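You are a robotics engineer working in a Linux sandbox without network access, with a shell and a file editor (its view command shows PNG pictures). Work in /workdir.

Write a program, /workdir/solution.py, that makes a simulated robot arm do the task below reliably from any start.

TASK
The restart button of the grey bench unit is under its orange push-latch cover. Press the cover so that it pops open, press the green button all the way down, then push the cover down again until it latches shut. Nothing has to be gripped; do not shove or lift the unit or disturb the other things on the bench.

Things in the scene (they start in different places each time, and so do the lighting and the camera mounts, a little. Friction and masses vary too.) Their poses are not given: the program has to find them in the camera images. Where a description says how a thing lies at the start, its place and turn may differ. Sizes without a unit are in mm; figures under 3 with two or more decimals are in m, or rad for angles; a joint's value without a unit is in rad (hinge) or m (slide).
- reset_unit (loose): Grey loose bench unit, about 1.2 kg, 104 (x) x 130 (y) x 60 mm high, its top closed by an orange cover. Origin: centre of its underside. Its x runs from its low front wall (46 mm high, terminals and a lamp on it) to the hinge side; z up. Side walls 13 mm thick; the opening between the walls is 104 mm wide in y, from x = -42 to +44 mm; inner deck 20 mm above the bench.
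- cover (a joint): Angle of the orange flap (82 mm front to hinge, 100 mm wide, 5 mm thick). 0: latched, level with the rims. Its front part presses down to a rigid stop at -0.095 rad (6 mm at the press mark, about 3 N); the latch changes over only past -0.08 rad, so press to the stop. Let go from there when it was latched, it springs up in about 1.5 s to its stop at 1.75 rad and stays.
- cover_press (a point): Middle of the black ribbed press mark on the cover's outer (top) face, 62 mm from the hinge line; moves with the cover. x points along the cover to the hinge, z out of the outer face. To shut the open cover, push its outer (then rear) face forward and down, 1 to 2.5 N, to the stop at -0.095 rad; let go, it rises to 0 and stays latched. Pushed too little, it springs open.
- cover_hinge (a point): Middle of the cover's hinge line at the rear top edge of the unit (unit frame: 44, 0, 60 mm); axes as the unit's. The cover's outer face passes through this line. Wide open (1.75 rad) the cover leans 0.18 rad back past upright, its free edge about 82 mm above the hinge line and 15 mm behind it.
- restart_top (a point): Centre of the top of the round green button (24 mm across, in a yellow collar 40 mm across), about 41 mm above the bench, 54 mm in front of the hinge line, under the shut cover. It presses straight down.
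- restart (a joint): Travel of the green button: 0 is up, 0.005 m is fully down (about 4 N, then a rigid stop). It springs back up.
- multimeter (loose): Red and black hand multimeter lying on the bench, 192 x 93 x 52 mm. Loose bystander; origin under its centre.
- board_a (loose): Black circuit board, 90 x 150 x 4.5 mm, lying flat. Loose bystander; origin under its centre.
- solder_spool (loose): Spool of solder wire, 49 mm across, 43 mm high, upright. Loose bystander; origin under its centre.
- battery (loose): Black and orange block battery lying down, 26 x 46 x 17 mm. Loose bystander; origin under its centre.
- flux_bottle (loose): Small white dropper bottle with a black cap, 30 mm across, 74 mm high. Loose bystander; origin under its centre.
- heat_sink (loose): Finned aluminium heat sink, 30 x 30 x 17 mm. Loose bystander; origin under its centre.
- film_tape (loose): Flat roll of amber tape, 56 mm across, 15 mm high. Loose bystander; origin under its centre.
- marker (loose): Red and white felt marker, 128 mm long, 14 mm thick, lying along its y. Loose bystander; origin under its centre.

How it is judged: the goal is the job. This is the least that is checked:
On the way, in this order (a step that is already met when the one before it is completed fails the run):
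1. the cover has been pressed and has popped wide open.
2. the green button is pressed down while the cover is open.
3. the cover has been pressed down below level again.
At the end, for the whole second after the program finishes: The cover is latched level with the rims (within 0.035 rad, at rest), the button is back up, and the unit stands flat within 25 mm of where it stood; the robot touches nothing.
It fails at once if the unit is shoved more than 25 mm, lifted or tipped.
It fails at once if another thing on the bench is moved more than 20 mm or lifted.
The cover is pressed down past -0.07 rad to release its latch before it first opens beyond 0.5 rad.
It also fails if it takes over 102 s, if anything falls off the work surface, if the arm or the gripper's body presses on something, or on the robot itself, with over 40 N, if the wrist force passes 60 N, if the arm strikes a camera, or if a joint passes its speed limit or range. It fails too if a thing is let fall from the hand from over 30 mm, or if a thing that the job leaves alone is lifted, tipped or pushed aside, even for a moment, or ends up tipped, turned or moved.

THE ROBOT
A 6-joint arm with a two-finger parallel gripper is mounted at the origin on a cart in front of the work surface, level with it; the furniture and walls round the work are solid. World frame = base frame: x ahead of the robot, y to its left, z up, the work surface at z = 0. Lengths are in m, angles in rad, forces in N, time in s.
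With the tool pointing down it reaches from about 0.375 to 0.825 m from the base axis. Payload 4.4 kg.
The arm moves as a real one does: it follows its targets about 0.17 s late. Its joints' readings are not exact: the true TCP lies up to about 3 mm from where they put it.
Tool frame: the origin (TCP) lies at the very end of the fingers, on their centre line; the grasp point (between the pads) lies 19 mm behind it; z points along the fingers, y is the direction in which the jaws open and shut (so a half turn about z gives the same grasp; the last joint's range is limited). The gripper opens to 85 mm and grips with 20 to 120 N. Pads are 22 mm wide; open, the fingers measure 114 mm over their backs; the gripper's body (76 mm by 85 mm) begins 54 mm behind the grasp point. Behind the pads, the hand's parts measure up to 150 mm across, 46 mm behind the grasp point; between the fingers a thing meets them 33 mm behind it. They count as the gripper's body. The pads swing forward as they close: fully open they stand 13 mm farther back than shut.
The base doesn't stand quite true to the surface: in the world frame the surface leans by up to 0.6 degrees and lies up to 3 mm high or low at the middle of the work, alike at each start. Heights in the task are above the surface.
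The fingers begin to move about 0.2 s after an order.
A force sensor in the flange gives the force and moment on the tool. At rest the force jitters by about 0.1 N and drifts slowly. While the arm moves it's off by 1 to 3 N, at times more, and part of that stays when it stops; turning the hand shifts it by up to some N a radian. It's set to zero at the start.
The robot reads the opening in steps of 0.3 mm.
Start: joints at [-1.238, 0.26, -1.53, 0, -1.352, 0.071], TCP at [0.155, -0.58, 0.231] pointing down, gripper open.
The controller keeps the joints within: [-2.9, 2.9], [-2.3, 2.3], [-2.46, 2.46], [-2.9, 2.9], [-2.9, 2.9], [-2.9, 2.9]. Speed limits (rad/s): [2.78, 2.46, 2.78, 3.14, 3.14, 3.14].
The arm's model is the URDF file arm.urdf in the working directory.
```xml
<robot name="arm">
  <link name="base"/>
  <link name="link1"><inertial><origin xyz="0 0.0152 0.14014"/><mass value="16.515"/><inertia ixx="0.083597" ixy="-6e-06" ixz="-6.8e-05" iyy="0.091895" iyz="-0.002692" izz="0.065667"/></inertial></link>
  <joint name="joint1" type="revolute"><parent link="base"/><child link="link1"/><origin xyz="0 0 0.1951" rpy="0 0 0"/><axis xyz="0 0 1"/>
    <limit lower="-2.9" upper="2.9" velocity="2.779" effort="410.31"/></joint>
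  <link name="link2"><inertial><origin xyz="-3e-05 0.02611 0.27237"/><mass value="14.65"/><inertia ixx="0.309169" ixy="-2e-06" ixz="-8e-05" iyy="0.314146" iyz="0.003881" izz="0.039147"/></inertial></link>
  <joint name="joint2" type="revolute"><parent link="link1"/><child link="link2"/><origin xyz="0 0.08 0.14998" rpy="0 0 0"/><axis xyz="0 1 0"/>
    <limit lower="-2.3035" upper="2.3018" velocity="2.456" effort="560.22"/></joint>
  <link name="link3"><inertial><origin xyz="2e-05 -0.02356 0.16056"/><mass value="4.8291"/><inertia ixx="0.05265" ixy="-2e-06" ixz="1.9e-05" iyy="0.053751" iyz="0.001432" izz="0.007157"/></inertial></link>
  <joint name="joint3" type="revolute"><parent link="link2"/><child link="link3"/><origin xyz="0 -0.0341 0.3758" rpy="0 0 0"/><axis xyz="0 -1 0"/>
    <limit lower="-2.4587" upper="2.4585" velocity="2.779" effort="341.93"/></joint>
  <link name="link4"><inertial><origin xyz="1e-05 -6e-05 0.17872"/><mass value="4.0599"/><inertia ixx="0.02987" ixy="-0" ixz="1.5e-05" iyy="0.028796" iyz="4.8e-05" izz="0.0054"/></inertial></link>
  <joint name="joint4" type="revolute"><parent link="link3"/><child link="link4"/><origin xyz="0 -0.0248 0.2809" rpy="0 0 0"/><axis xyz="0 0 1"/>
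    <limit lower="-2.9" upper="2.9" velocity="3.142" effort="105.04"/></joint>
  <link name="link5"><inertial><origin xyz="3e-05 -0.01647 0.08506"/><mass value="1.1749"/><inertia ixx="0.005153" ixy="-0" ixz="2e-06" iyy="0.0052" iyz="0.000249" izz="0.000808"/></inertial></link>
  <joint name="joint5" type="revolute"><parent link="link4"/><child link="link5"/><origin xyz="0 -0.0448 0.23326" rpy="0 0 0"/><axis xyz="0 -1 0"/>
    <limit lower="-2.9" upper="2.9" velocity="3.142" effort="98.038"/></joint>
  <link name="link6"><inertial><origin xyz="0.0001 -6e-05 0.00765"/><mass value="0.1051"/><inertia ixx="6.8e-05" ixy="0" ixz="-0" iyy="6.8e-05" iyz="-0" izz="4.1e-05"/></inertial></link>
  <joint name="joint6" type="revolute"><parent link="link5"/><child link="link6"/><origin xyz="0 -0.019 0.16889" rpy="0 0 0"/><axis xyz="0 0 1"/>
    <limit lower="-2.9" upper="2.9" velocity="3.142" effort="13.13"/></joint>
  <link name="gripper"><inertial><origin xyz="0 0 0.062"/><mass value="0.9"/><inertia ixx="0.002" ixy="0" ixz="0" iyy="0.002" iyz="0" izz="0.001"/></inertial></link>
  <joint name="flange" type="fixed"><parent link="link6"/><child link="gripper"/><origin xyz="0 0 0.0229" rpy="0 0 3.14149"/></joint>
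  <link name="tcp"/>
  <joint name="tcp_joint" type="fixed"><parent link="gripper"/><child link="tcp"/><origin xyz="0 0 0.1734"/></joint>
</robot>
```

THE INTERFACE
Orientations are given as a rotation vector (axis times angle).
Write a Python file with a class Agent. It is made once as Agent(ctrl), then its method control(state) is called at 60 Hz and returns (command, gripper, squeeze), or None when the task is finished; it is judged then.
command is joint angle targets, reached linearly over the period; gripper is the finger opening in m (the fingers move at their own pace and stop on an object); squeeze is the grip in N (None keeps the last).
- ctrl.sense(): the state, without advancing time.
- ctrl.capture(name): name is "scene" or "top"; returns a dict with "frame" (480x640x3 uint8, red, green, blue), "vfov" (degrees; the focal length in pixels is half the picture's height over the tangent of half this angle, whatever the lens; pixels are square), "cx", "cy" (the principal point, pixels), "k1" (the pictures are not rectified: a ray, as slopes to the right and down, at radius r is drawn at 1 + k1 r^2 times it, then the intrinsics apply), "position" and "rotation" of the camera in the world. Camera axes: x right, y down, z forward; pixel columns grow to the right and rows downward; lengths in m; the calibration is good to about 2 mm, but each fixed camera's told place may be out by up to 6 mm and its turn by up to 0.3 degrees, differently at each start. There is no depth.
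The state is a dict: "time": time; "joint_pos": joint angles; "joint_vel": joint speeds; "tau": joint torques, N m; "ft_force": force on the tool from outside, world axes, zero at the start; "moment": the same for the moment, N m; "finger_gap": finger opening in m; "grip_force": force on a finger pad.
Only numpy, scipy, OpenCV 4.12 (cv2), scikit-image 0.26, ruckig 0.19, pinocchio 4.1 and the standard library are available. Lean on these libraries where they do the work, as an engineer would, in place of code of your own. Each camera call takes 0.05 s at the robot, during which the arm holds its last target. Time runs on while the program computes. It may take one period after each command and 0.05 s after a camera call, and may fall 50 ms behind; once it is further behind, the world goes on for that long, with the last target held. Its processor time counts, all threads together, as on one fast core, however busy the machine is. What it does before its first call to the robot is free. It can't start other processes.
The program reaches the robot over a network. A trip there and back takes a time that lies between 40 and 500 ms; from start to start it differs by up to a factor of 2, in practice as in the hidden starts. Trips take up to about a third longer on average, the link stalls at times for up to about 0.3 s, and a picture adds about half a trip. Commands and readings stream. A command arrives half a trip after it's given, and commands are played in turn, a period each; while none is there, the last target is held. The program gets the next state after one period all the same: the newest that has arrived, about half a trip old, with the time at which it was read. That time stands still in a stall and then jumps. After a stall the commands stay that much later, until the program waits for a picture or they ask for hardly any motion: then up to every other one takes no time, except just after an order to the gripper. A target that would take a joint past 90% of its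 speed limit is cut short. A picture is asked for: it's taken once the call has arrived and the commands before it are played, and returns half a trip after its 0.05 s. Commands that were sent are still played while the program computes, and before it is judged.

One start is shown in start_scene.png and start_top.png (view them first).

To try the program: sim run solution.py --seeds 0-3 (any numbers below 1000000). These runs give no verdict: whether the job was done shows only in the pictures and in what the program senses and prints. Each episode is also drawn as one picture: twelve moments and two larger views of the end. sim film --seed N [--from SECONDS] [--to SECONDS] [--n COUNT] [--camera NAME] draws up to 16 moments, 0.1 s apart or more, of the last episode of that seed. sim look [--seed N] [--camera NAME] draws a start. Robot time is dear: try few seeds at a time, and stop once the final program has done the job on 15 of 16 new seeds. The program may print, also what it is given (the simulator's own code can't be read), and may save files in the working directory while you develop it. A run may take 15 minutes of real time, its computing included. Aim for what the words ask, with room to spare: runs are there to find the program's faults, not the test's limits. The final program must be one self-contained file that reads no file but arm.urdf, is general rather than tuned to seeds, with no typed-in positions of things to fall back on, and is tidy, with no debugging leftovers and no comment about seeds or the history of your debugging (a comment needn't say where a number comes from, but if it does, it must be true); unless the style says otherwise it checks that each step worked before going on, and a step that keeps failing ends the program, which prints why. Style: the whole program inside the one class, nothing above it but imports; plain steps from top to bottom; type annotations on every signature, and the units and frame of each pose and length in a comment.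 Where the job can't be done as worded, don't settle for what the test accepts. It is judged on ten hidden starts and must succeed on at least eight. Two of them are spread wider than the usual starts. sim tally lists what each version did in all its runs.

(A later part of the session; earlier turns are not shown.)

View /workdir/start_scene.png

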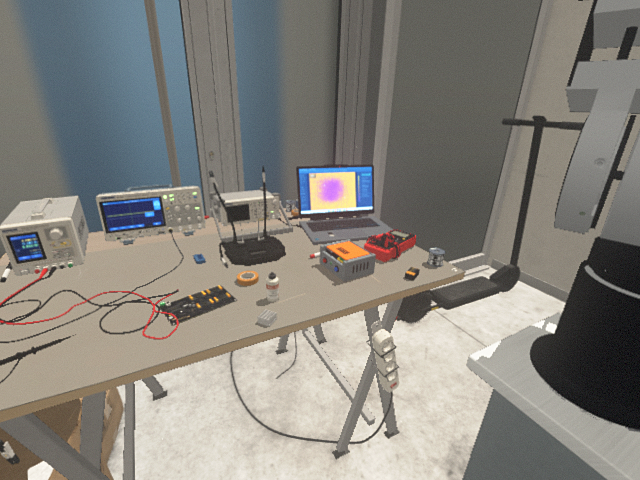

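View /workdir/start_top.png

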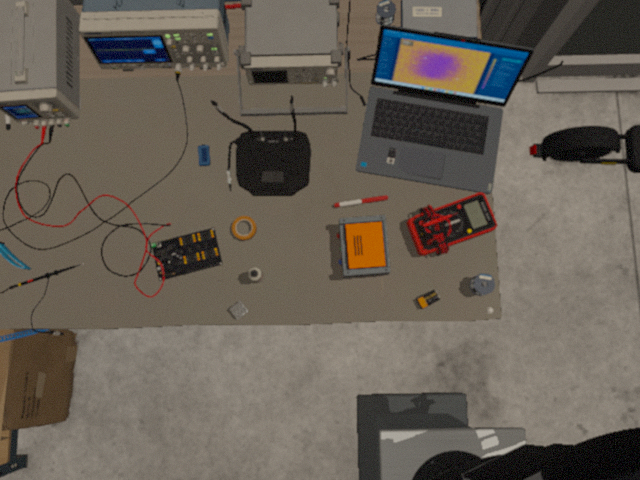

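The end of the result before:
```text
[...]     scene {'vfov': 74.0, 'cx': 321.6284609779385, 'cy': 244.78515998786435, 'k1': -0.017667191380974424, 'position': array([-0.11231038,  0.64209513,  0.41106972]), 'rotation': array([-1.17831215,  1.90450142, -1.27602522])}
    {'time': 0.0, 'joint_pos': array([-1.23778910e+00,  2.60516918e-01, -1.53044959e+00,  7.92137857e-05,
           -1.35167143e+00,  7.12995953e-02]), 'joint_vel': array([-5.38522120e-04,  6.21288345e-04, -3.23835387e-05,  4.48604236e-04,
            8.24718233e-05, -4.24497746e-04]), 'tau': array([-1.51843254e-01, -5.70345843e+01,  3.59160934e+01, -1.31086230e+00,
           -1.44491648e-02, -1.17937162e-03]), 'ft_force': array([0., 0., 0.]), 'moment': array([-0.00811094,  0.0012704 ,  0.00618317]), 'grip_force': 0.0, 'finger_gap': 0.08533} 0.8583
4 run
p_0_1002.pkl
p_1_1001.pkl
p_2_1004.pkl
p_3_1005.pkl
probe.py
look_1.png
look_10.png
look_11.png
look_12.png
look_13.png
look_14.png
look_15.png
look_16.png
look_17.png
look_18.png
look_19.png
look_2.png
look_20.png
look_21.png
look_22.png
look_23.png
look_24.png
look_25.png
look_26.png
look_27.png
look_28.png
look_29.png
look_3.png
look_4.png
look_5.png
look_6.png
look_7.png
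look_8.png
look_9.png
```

```bash
cd /workdir; cat > dev/m.py <<'E'
import cv2,numpy as np,pickle,glob
ims=[cv2.imread(f'pics/look_{i}.png')[100:340,160:540] for i in range(6,30)]
cv2.imwrite('dev/m.png',np.vstack([np.hstack(ims[i:i+4]) for i in range(0,24,4)]))
rows=[]
for f in sorted(glob.glob('dev/p_*.pkl')):
    d=pickle.load(open(f,'rb')); r=[]
    for n,roi in (('top',(180,320,200,450)),('scene',(220,310,250,400))):
        im=d[n]['frame']; h=cv2.cvtColor(im,cv2.COLOR_RGB2HSV)
        m=cv2.inRange(h,(8,150,120),(22,255,255)); m[:roi[0]]=0
        k,l,s,c=cv2.connectedComponentsWithStats(m); i=1+np.argmax(s[1:,4]); x,y=c[i].astype(int)
        print(n,np.median(im[l==i],0),np.median(h[l==i],0))
        r.append(cv2.resize(im[y-50:y+50,x-50:x+50,::-1],None,fx=4,fy=4,interpolation=cv2.INTER_NEAREST))
    rows.append(np.vstack(r))
cv2.imwrite('dev/z.png',np.hstack(rows))
E
python3 dev/m.py
```

View /workdir/dev/m.png

View /workdir/dev/z.png

```text
top [195. 108.   0.] [ 17. 255. 195.]
scene [254. 158.  53.] [ 16. 201. 254.]
top [191. 103.   0.] [ 16. 255. 191.]
scene [254. 158.  53.] [ 16. 201. 254.]
top [210. 118.   0.] [ 17. 255. 210.]
scene [255. 169.  72.] [ 16. 182. 255.]
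top [208. 119.   0.] [ 17. 255. 208.]
scene [255. 162.  56.] [ 16. 199. 255.]
```

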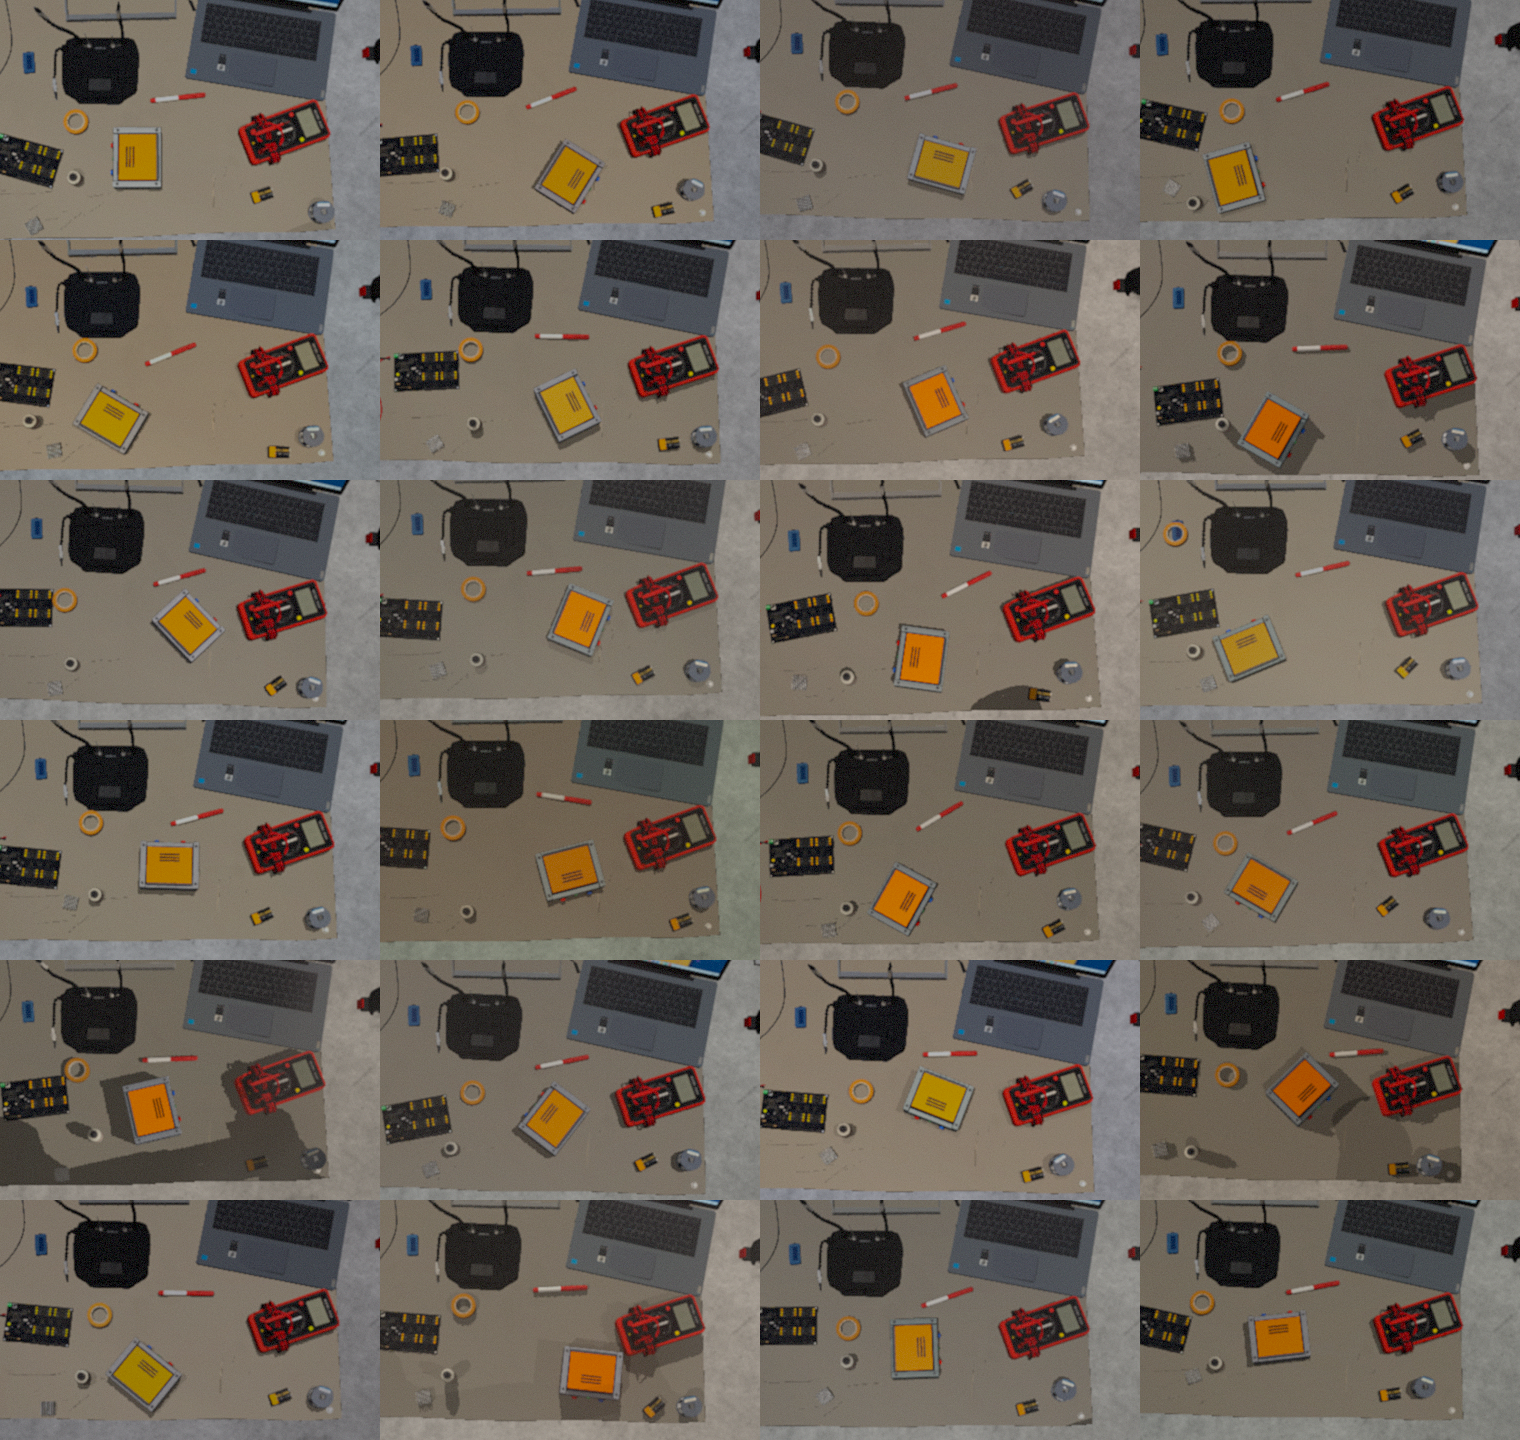

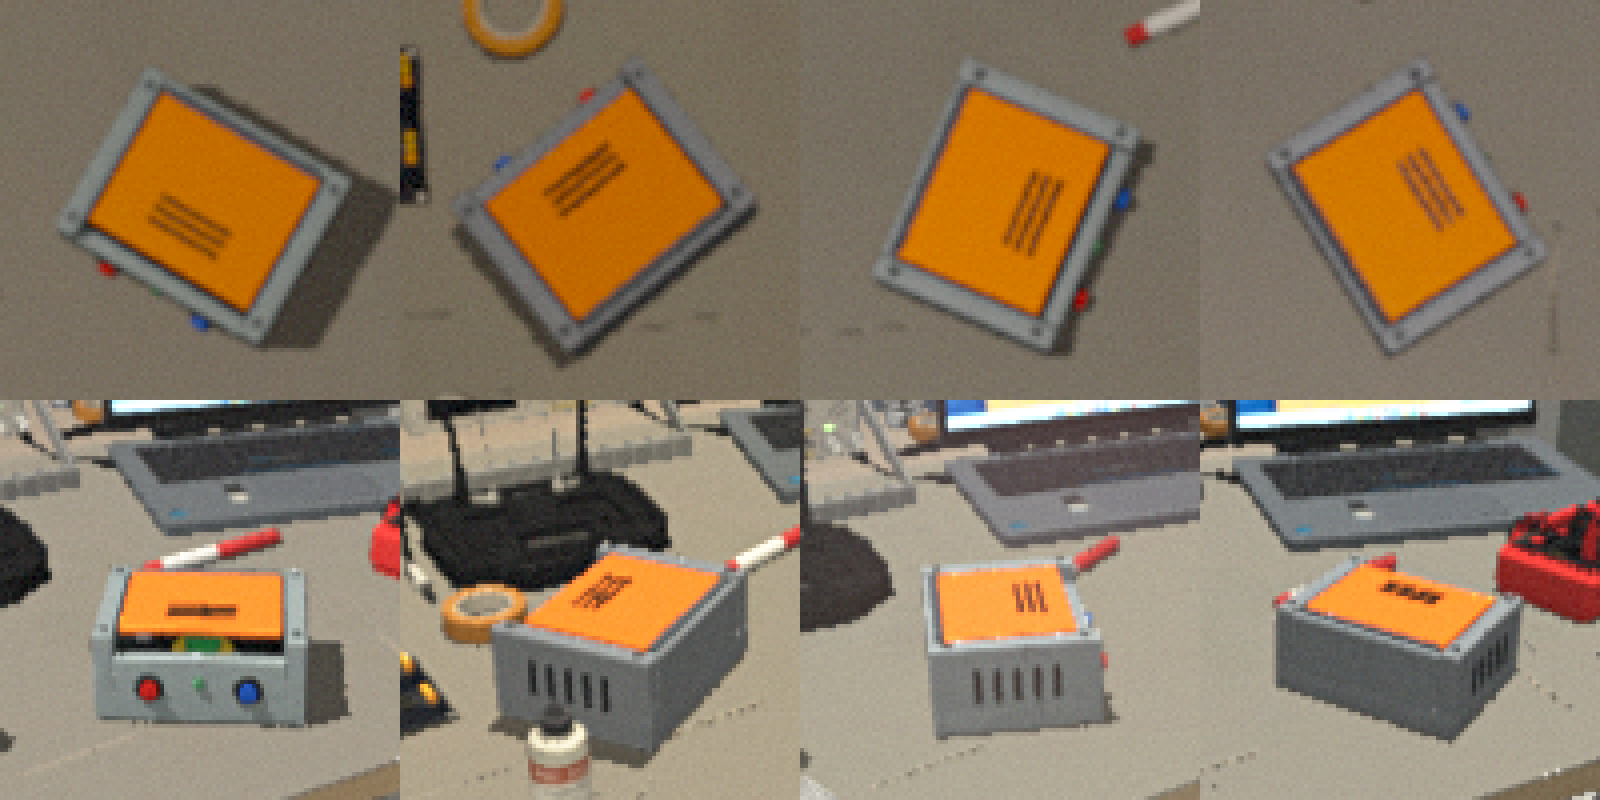

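```bash
cd /workdir; cat > solution.py <<'E'
from typing import Any, Callable, Generator

import cv2
import numpy as np
import pinocchio as pin
import ruckig
from scipy.optimize import least_squares
from scipy.spatial.transform import Rotation
from skimage.measure import find_contours


class Agent:
    PERIOD = 1 / 60
    HINGE = np.array([0.044, 0.0, 0.060])
    COVER_SIZE = np.array([0.082, 0.100])
    COVER_CENTRE = np.array([0.003, 0.0, 0.060])
    MARK_RADIUS = 0.062
    BUTTON = np.array([-0.010, 0.0, 0.041])

    def __init__(self, ctrl: Any) -> None:
        self.ctrl = ctrl
        self.model = pin.buildModelFromUrdf("arm.urdf")
        self.data = self.model.createData()
        self.tcp = self.model.getFrameId("tcp")
        self.steps = self.job()

    def control(self, state: dict) -> tuple | None:
        self.state = state
        try:
            next(self.steps)
        except StopIteration:
            return None
        except RuntimeError as why:
            print(f"Stopped: {why}")
            return None
        return self.q, 0.0, 60.0

    @staticmethod
    def lens(shot: dict) -> tuple[np.ndarray, np.ndarray]:
        focal = shot["frame"].shape[0] / 2 / np.tan(np.radians(shot["vfov"]) / 2)
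        matrix = np.array([[focal, 0, shot["cx"]], [0, focal, shot["cy"]], [0, 0, 1]])
        return matrix, np.array([shot["k1"], 0, 0, 0])

    def to_pixels(self, shot: dict, points: np.ndarray) -> np.ndarray:
        local = Rotation.from_rotvec(shot["rotation"]).inv().apply(points - shot["position"])
        return cv2.projectPoints(local.reshape(-1, 3), np.zeros(3), np.zeros(3), *self.lens(shot))[0][:, 0]

    def to_plane(self, shot: dict, pixels: np.ndarray, height: float) -> np.ndarray:
        slopes = cv2.undistortPoints(pixels.reshape(-1, 1, 2).astype(float), *self.lens(shot))[:, 0]
        rays = Rotation.from_rotvec(shot["rotation"]).apply(np.c_[slopes, np.ones(len(slopes))])
        return shot["position"] + rays * (height - shot["position"][2]) / rays[:, 2:]

    @staticmethod
    def orange(shot: dict) -> np.ndarray:
        return cv2.inRange(cv2.cvtColor(shot["frame"], cv2.COLOR_RGB2HSV), (7, 140, 70), (32, 255, 255))

    def find_cover(self, shot: dict) -> np.ndarray | None:
        best, best_error = None, 0.2
        for outline in cv2.findContours(self.orange(shot), cv2.RETR_EXTERNAL, cv2.CHAIN_APPROX_NONE)[0]:
            if len(outline) < 60:
                continue
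            points = self.to_plane(shot, outline, self.HINGE[2])[:, :2].astype(np.float32)
            centre, size, degrees = cv2.minAreaRect(points)
            error = max(np.abs(np.sort(size) / self.COVER_SIZE - 1).max(), abs(cv2.contourArea(points) / self.COVER_SIZE.prod() - 1))
            if error < best_error:
                best, best_error = np.array([*centre, np.radians(degrees + 90 * (size[0] > size[1]))]), error
        self.err = best_error
        return best

    def fit_cover(self, shot: dict, guess: np.ndarray) -> tuple[np.ndarray, float]:
        red, _, blue = cv2.split(shot["frame"].astype(np.float32))
        tint = red - blue
        u, v = np.round(self.to_pixels(shot, np.array([*guess[:2], self.HINGE[2]]))[0]).astype(int)
        u0, v0 = max(u - 45, 0), max(v - 45, 0)
        level = 0.55 * np.percentile(tint[v - 4:v + 5, u - 4:u + 5], 75)
        contours = find_contours(tint[v0:v + 45, u0:u + 45], level)
        outline = max(contours, key=lambda c: cv2.contourArea(c.astype(np.float32)) / (5 + np.linalg.norm(c.mean(0) - (v - v0, u - u0))))
        points = self.to_plane(shot, outline[:, ::-1] + (u0, v0), self.HINGE[2])

        def gaps(p: np.ndarray) -> np.ndarray:
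            local = Rotation.from_euler("z", -p[2]).apply(points - (p[0], p[1], 0))[:, :2]
            return (np.abs(local) - self.COVER_SIZE / 2).max(axis=1) - p[3]

        fit = least_squares(gaps, [*guess, 0.0], loss="soft_l1", f_scale=0.001, x_scale=[1, 1, 20, 1])
        self.grow = fit.x[3]
        return fit.x[:3], float(np.abs(fit.fun).mean())

    def mark_contrast(self, shot: dict, cover: np.ndarray) -> float:
        grid = np.stack(np.meshgrid(np.linspace(-0.028, -0.014, 8), np.linspace(-0.016, 0.016, 12), [0.0]), -1).reshape(-1, 3)
        means = []
        for turn in (0, np.pi):
            points = Rotation.from_euler("z", cover[2] + turn).apply(grid) + (*cover[:2], self.HINGE[2])
            u, v = np.round(self.to_pixels(shot, points)).astype(int).T
            means.append(shot["frame"][v, u, 0].mean())
        return float(np.log(means[1] / means[0]))

    def job(self):
        yield
E
cat > dev/t.py <<'E'
import sys; sys.path.insert(0,'/workdir')
from solution import *
import pickle,glob
np.set_printoptions(precision=4,suppress=True)
a=Agent(None)
for f in sorted(glob.glob('dev/p_*.pkl')):
    d=pickle.load(open(f,'rb'))
    g=a.find_cover(d['top']); t=a.fit_cover(d['top'],g); gt=a.grow; s=a.fit_cover(d['scene'],t[0])
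    print(g,a.err,t,gt,s,a.grow,a.mark_contrast(d['top'],t[0]),'diff',(s[0]-t[0])*1000)
for i in range(5,30):
    sh=dict(d['top'],frame=cv2.imread(f'pics/look_{i}.png')[:,:,::-1].copy())
    g=a.find_cover(sh); t=a.fit_cover(sh,g); print(i,round(a.err,3),t[0],round(t[1]*1e3,2),round(a.grow*1e3,2),round(a.mark_contrast(sh,t[0]),2))
E
python3 dev/t.py
```

```text
[0.5262 0.2821 2.5877] 0.023472082324144328 (array([0.5263, 0.2819, 2.5894]), 0.0001583076471138379) 5.5552280603827784e-05 (array([0.5058, 0.2886, 2.5787]), 0.0017011294945148408) 0.003398574766994506 -0.19885085874516503 diff [-20.5029   6.6652 -10.6979]
[0.5371 0.4172 0.6642] 0.03156094082897587 (array([0.5374, 0.4171, 0.6697]), 0.0005037083247584776) -0.0005548115820833637 (array([0.537 , 0.4137, 0.6646]), 0.0007211487623470897) 0.0004490398078903546 -0.2489492151816117 diff [-0.4091 -3.4235 -5.0797]
[0.5491 0.3002 1.1742] 0.021685578474184286 (array([0.5492, 0.3001, 1.1733]), 0.0001903638920581072) -0.00010311245326791349 (array([0.5393, 0.2976, 1.1793]), 0.0009274593533502029) 0.0006271741370434603 0.21450113519413647 diff [-9.9578 -2.4537  5.9732]
[0.523  0.2231 2.1185] 0.021702517151440226 (array([0.5231, 0.223 , 2.1184]), 0.00036983919335816277) -0.0003808962881243449 (array([0.5251, 0.2283, 2.1002]), 0.0018265836526646963) 0.0014607787045284116 0.20063175671002187 diff [  1.9842   5.2883 -18.1918]
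5 0.037 [0.5507 0.4245 0.6756] 0.56 0.39 -0.26
6 0.029 [0.5247 0.3184 1.5618] 0.32 -0.04 -0.18
7 0.045 [0.4834 0.2051 1.0007] 0.24 -0.85 0.2
8 0.063 [0.5086 0.2218 2.859 ] 0.45 -0.85 0.21
9 0.041 [0.4815 0.4153 1.8407] 0.35 0.79 0.25
10 0.028 [0.4783 0.3781 2.6024] 0.46 -0.38 0.2
11 0.054 [0.506  0.2109 2.0098] 0.39 -0.71 0.19
12 0.05 [0.516  0.2361 1.9672] 0.4 -0.93 0.2
13 0.032 [0.4557 0.3288 1.0454] 0.25 0.5 0.22
14 0.06 [0.5496 0.2075 2.3122] 0.54 -1.24 0.21
15 0.03 [0.5629 0.1805 1.1697] 0.41 0.31 0.2
16 0.03 [0.4773 0.2646 1.4232] 0.32 0.42 -0.21
17 0.029 [0.5006 0.3803 0.3824] 0.69 0.13 -0.21
18 0.066 [0.5503 0.2485 3.1019] 0.48 -1.11 0.25
19 0.042 [0.5405 0.2029 0.2436] 0.27 0.61 0.24
20 0.028 [0.4785 0.3106 1.0561] 0.18 -0.52 0.23
21 0.038 [0.5053 0.3543 2.6072] 0.23 -0.8 -0.23
22 0.019 [0.5401 0.2879 1.7878] 0.36 -0.06 0.2
23 0.049 [0.5214 0.2365 0.8997] 0.34 -1.01 -0.2
24 0.044 [0.5669 0.2277 2.7548] 0.15 -0.66 -0.2
25 0.014 [0.5886 0.2642 0.7716] 0.15 -0.29 0.23
26 0.026 [0.4863 0.3065 2.4487] 0.48 -0.13 0.22
27 0.033 [0.4897 0.1572 3.0206] 0.19 -0.64 -0.2
28 0.039 [0.545  0.2825 1.5936] 0.31 -0.61 0.22
29 0.062 [0.5699 0.3144 0.1007] 0.47 -1.05 -0.23
```

```bash
cd /workdir; python3 - <<'E'
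s=open('solution.py').read()
s=s[:s.index("    def job(self)")]+'''
    def forward(self, q):
        pin.framesForwardKinematics(self.model, self.data, q)
        return self.data.oMf[self.tcp].copy()

    def inverse(self, point, q):
        for _ in range(50):
            pose = self.forward(q)
            error = np.r_[point - pose.translation, pin.log3(self.hand @ pose.rotation.T)]
            if np.abs(error).max() < 1e-6:
                return q
            jacobian = pin.computeFrameJacobian(self.model, self.data, q, self.tcp, pin.LOCAL_WORLD_ALIGNED)
            step = np.linalg.solve(jacobian, error)
            q = q + step * min(1.0, 0.3 / np.abs(step).max())
        raise RuntimeError("out of reach")

    def profile(self, start, goal, speed, acceleration):
        n = len(start)
        request, plan = ruckig.InputParameter(n), ruckig.Trajectory(n)
        request.current_position, request.target_position = list(start), list(goal)
        request.max_velocity, request.max_acceleration, request.max_jerk = [speed] * n, [acceleration] * n, [5 * acceleration] * n
        request.synchronization = ruckig.Synchronization.Phase
        ruckig.Ruckig(n).calculate(request, plan)
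        for t in np.arange(self.PERIOD, plan.duration + self.PERIOD, self.PERIOD):
            yield np.array(plan.at_time(min(t, plan.duration))[0])

    def swing(self, goal):
        for self.q in self.profile(self.q, goal, 1.0, 2.0):
            yield

    def aim(self, point):
        self.q = self.inverse(self.unit.act(np.asarray(point, float)), self.q)

    def slide(self, goal, speed):
        for point in self.profile(self.unit.actInv(self.forward(self.q).translation), goal, speed, 0.4):
            self.aim(point)
            yield

    def wait(self, t):
        for _ in range(int(t * 60)):
            yield

    def settle(self):
        for _ in range(180):
            yield
            if np.abs(self.state["joint_pos"] - self.q).max() < 5e-4:
                return
        print("unsettled", self.state["joint_pos"] - self.q)

    def press(self, p):
        yield from self.slide(p + (0, 0, 0.009), 0.06)
        yield from self.settle()
        yield from self.wait(0.3)
        zero = self.state["ft_force"][2]
        p = p + (0, 0, 0.009)
        print("press from", self.state["time"])
        for _ in range(60 * 17):
            p = p - (0, 0, 0.0013 / 60)
            self.aim(p)
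            yield
            if self.state["ft_force"][2] - zero > 7:
                break
        yield from self.wait(1.0)
        print("pressed", self.state["time"], p, self.state["ft_force"])
        self.ctrl.capture("scene")
        yield from self.slide(p + (0, 0, 0.008), 0.03)

    def job(self):
        self.q = self.state["joint_pos"].copy()
        top, scene = self.ctrl.capture("top"), self.ctrl.capture("scene")
        cover, _ = self.fit_cover(top, self.find_cover(top))
        if self.mark_contrast(top, cover) < 0:
            cover[2] += np.pi
        turn = pin.rpy.rpyToMatrix(0, 0, cover[2])
        self.unit = pin.SE3(turn, np.array([*cover[:2], 0.06]) - turn @ self.COVER_CENTRE)
        print(cover)
        bearing = np.arctan2(cover[1], cover[0])
        q = self.q.copy(); q[0] = bearing; q[5] = 0
        self.hand = turn @ np.diag([1.0, -1, -1])
        if self.hand[:, 0] @ self.forward(q).rotation[:, 0] < 0:
            self.hand = turn @ np.diag([-1.0, 1, -1])
        above = self.inverse(self.unit.act(np.array([-0.03, 0, 0.2])), q)
        aside = above - (0.65, 0, 0, 0, 0, 0)
        mark = self.HINGE - (self.MARK_RADIUS, 0, 0)
        yield from self.swing(above)
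        yield from self.press(mark)
        yield from self.slide([-0.05, 0, 0.12], 0.1)
        yield from self.slide([-0.03, 0, 0.2], 0.2)
        yield from self.swing(aside)
        yield from self.settle()
        self.ctrl.capture("top"), self.ctrl.capture("scene")
        yield from self.swing(above)
        yield from self.slide(self.BUTTON + (0, 0, 0.08), 0.2)
        yield from self.press(self.BUTTON)
        yield from self.slide(self.BUTTON + (0, 0, 0.14), 0.15)
        yield from self.slide([0.09, 0, 0.18], 0.15)
        yield from self.slide([0.09, 0, 0.118], 0.1)
        def arc(a):
            r = np.interp(a, [0.2, 1.0], [0.070, 0.060])
            return self.HINGE + (0.011 - r * np.cos(a), 0, r * np.sin(a))
        yield from self.slide(arc(1.8), 0.03)
        print("arc", self.state["time"])
        for a in self.profile([1.8], [0.25], 0.45, 1.0):
            self.aim(arc(a[0]))
            yield
        yield from self.press(mark)
        yield from self.slide([-0.05, 0, 0.12], 0.1)
        yield from self.slide([-0.03, 0, 0.2], 0.2)
        yield from self.swing(aside)
        yield from self.settle()
        self.ctrl.capture("top"), self.ctrl.capture("scene")
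'''
open('solution.py','w').write(s)
E
cat > dev/log_tail.py <<'E'

import pickle, os, time
_Base = Agent
class _Ctrl:
    def __init__(s, c): s.c=c; s.shots=[]; s.agent=None
    def sense(s): return s.c.sense()
    def capture(s, n):
        d=s.c.capture(n); s.shots.append((n,d,s.agent.state)); return d
class Agent(_Base):
    def __init__(s, ctrl):
        s._c=_Ctrl(ctrl); s._c.agent=s; s._log=[]; _Base.__init__(s, s._c)
    def control(s, st):
        r=_Base.control(s, st)
        if r is None:
            name=f'/workdir/dev/log_{int(time.time())%100000}_{os.getpid()}.pkl'; print(name)
            pickle.dump(dict(log=s._log,shots=s._c.shots,unit=s.unit.homogeneous if hasattr(s,'unit') else None),open(name,'wb'))
        else: s._log.append((st,np.array(r[0])))
        return r
E
cat solution.py dev/log_tail.py > dev/logged.py; sim run dev/logged.py --seeds 0-1
```

```text
seed 0: ran (80.3 s)
  peaks (forces smoothed over 0.04 s; joint_speed as a share of its limit): {'wrist_N': 22.14, 'joint_speed': 0.36}
  printed:
    [0.54921801 0.30010034 1.17331307]
    unsettled [-1.69221014e-05  9.97795085e-04 -1.73220357e-05  5.80231596e-05
      6.71604320e-06  1.87298924e-05]
    press from 9.15
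    pressed 20.3 [-0.018     0.        0.055805] [-12.76466335 -17.90427938   9.8818397 ]
    unsettled [ 2.09029961e-05 -9.90149983e-04  7.68989896e-04  8.34484357e-05
      4.24129084e-06 -1.24613187e-05]
    unsettled [ 8.55462209e-04  9.21955541e-04 -2.02601156e-06  2.30149360e-04
     -1.86043516e-06  1.02219837e-05]
    press from 36.3417
    pressed 47.0167 [-0.01        0.          0.03743333] [-11.37333787 -19.29391981  21.67251665]
    arc 52.7833
    press from 58.475
    pressed 70.3417 [-0.018       0.          0.05487333] [-12.81243051 -17.15156165  15.88321191]
    unsettled [-1.38275646e-06 -8.86448368e-04  6.88508507e-04 -5.67715294e-04
      2.91670930e-05 -2.22648545e-05]
    /workdir/dev/log_17328_1329.pkl
seed 1: ran (79.38 s, 0.06 s of it while the program computed)
  peaks (forces smoothed over 0.04 s; joint_speed as a share of its limit): {'wrist_N': 16.15, 'joint_speed': 0.36}
  printed:
    [0.53744922 0.41713094 3.8112657 ]
    unsettled [1.63726191e-05 6.97888018e-04 1.04724768e-04 7.18041372e-05
     4.81938246e-06 3.98763004e-05]
    press from 9.1833
    pressed 20.4917 [-0.018       0.          0.05558833] [-0.99615034 10.44796811  7.38692345]
    unsettled [ 2.14992626e-05 -6.27636661e-04  6.55754760e-04  9.15213372e-05
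      2.59365819e-05  1.90765895e-05]
    unsettled [-1.37794082e-06  8.38184227e-04 -9.02725402e-06  1.55596910e-04
      4.16276736e-06  1.04340528e-05]
    press from 36.0667
    pressed 46.2667 [-0.01        0.          0.03801833] [-0.52700427 12.51409303 16.34939317]
    arc 51.9917
    press from 58.0417
    pressed 69.6583 [-0.018       0.          0.05519833] [-1.7729632  10.59265358  7.77106829]
    unsettled [ 1.38175372e-06 -8.38277317e-04  7.16731563e-04  6.58893377e-04
      4.04772697e-05  1.19159082e-04]
    /workdir/dev/log_17326_1328.pkl
seed 0 drawn, picture: /workdir/pics/film_6_0.png
seed 1 drawn, picture: /workdir/pics/film_6_1.png
2 run
```

```bash
cd /workdir; python3 -c "import matplotlib; print(matplotlib.__version__)"; cat > dev/plot.py <<'E'
import sys; sys.path.insert(0,'/workdir')
from solution import *
import pickle
a=Agent(None)
def load(f):
    d=pickle.load(open(f,'rb')); U=pin.SE3(d['unit'])
    def fk(q):
        pin.framesForwardKinematics(a.model,a.data,q); return U.actInv(a.data.oMf[a.tcp].translation)*1000
    L=d['log']
    return d,np.array([s['time'] for s,_ in L]),np.array([fk(s['joint_pos']) for s,_ in L]),np.array([fk(q) for _,q in L]),np.array([s['ft_force'] for s,_ in L])@U.rotation,np.array([s['moment'] for s,_ in L])@U.rotation
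def panel(t,ys,title,W=1500,H=230):
    im=np.full((H,W,3),255,np.uint8); lo=min(y.min() for y in ys); hi=max(y.max() for y in ys)+1e-6
    X=lambda t_:(60+(t_-t[0])/(t[-1]-t[0])*(W-70)); Y=lambda y:(H-20-(y-lo)/(hi-lo)*(H-35))
    for v in np.linspace(lo,hi,6): cv2.line(im,(60,int(Y(v))),(W,int(Y(v))),(220,)*3); cv2.putText(im,f'{v:.2f}',(0,int(Y(v))),0,.4,(0,0,0))
    for v in np.linspace(t[0],t[-1],11): cv2.putText(im,f'{v:.1f}',(int(X(v))-20,H-3),0,.4,(0,0,0))
    for y,c in zip(ys,[(0,0,255),(0,160,0),(255,0,0)]): cv2.polylines(im,[np.c_[X(t),Y(y)].astype(np.int32)],False,c)
    cv2.putText(im,title,(80,14),0,.5,(0,0,0)); return im
if __name__=='__main__':
    P=[]
    for f in sys.argv[1:]:
        d,t,p,c,F,M=load(f)
        P+=[panel(t,list(F.T),'F'),panel(t,list(p.T),'p')]
    cv2.imwrite('dev/plot.png',np.vstack(P))
E
python3 dev/plot.py dev/log_17328_1329.pkl dev/log_17326_1328.pkl
```

View /workdir/pics/film_6_0.png

View /workdir/dev/plot.png

```text
Traceback (most recent call last):
  File "<string>", line 1, in <module>
    import matplotlib; print(matplotlib.__version__)
    ^^^^^^^^^^^^^^^^^
ModuleNotFoundError: No module named 'matplotlib'
```

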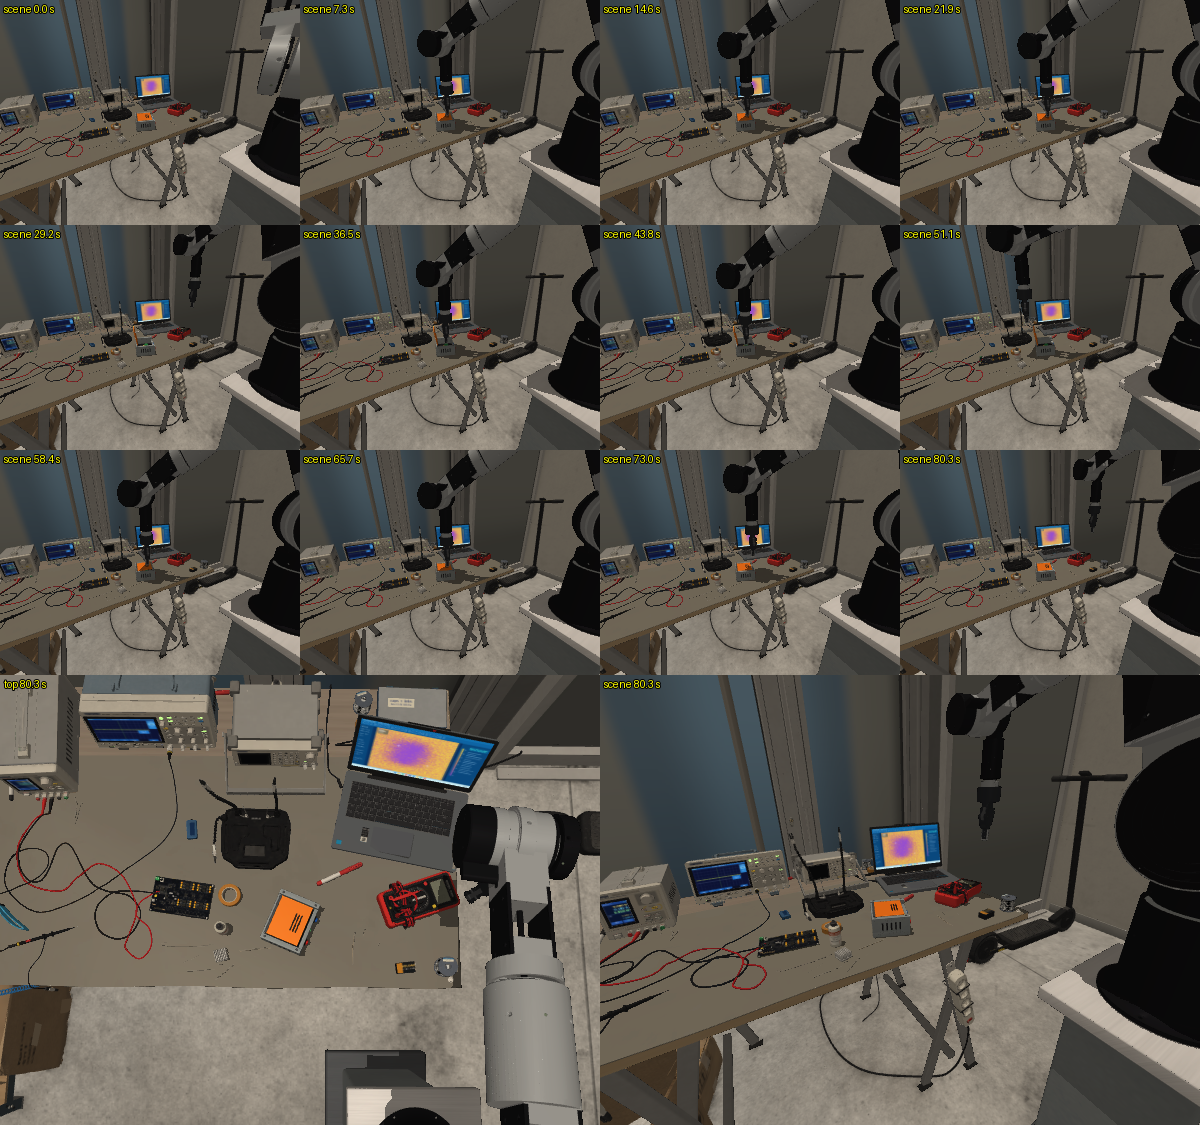

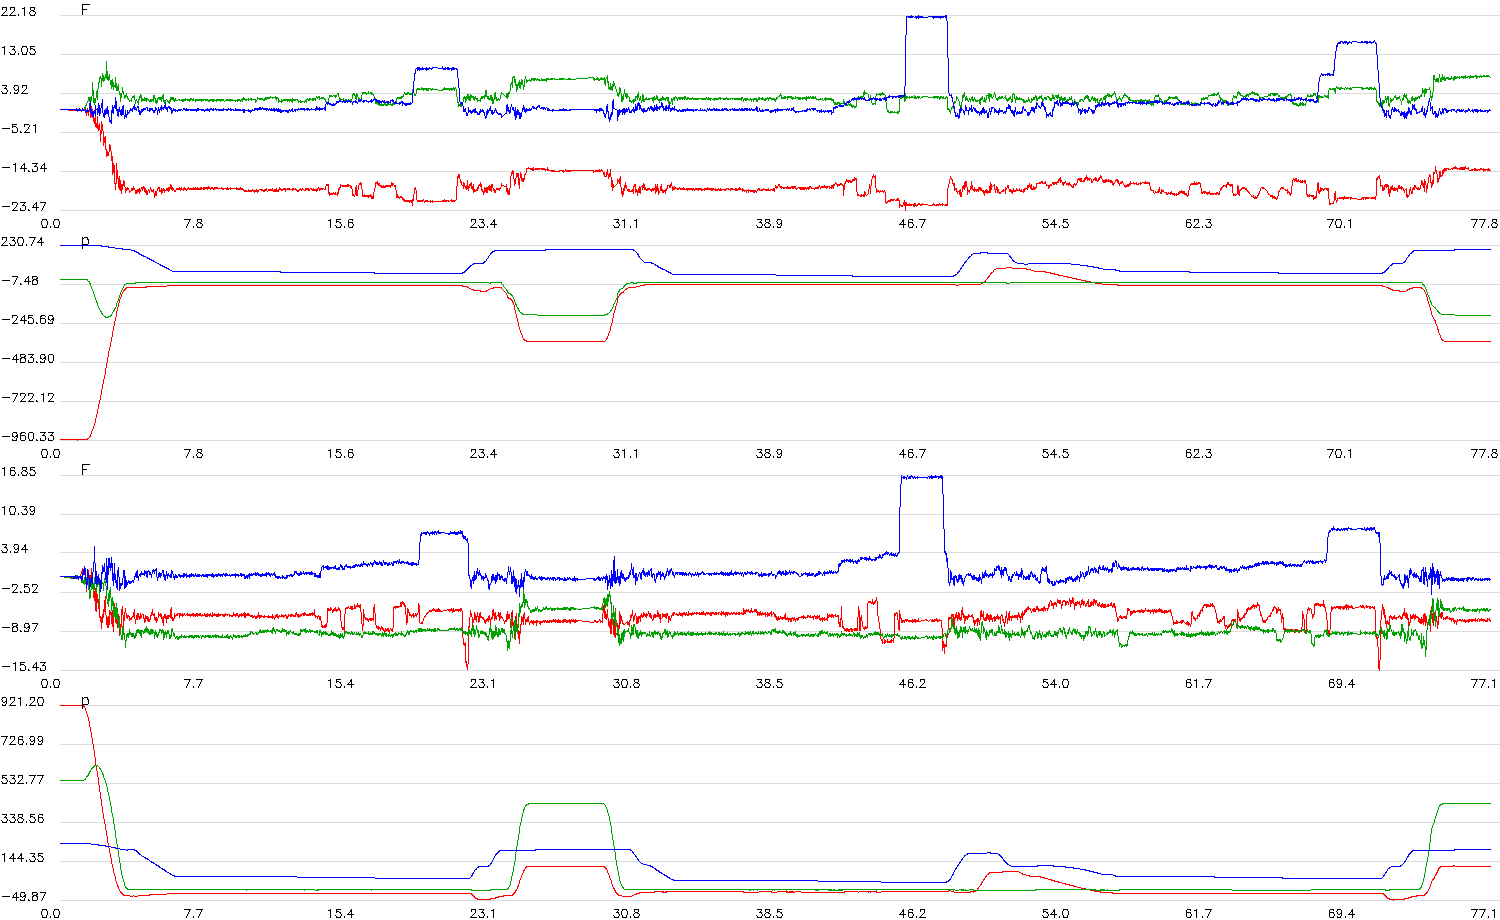

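```bash
cd /workdir; cat > dev/p2.py <<'E'
from plot import *
P=[];I=[]
for f in sys.argv[1:]:
    d,t,p,c,F,M=load(f); row=[]
    for (t0,t1) in ((12,23),(39,49),(60,72)):
        m=(t>t0)&(t<t1)
        row.append(np.vstack([panel(t[m],[F[m,2]],'Fz',560),panel(t[m],[p[m,2],c[m,2]],'z',560)]))
    P.append(np.hstack(row)); r=[]
    for n,sh,st in d['shots'][2:7]:
        u,v=a.to_pixels(sh,d['unit'][:3,3]+(0,0,.07))[0].astype(int)
        r.append(cv2.resize(sh['frame'][v-50:v+40,u-40:u+40,::-1],None,fx=4,fy=4,interpolation=cv2.INTER_CUBIC))
    I.append(np.hstack(r))
cv2.imwrite('dev/plot.png',np.vstack(P)); cv2.imwrite('dev/z.png',np.vstack(I))
E
python3 dev/p2.py dev/log_17328_1329.pkl dev/log_17326_1328.pkl
```

View /workdir/dev/plot.png

View /workdir/dev/z.png

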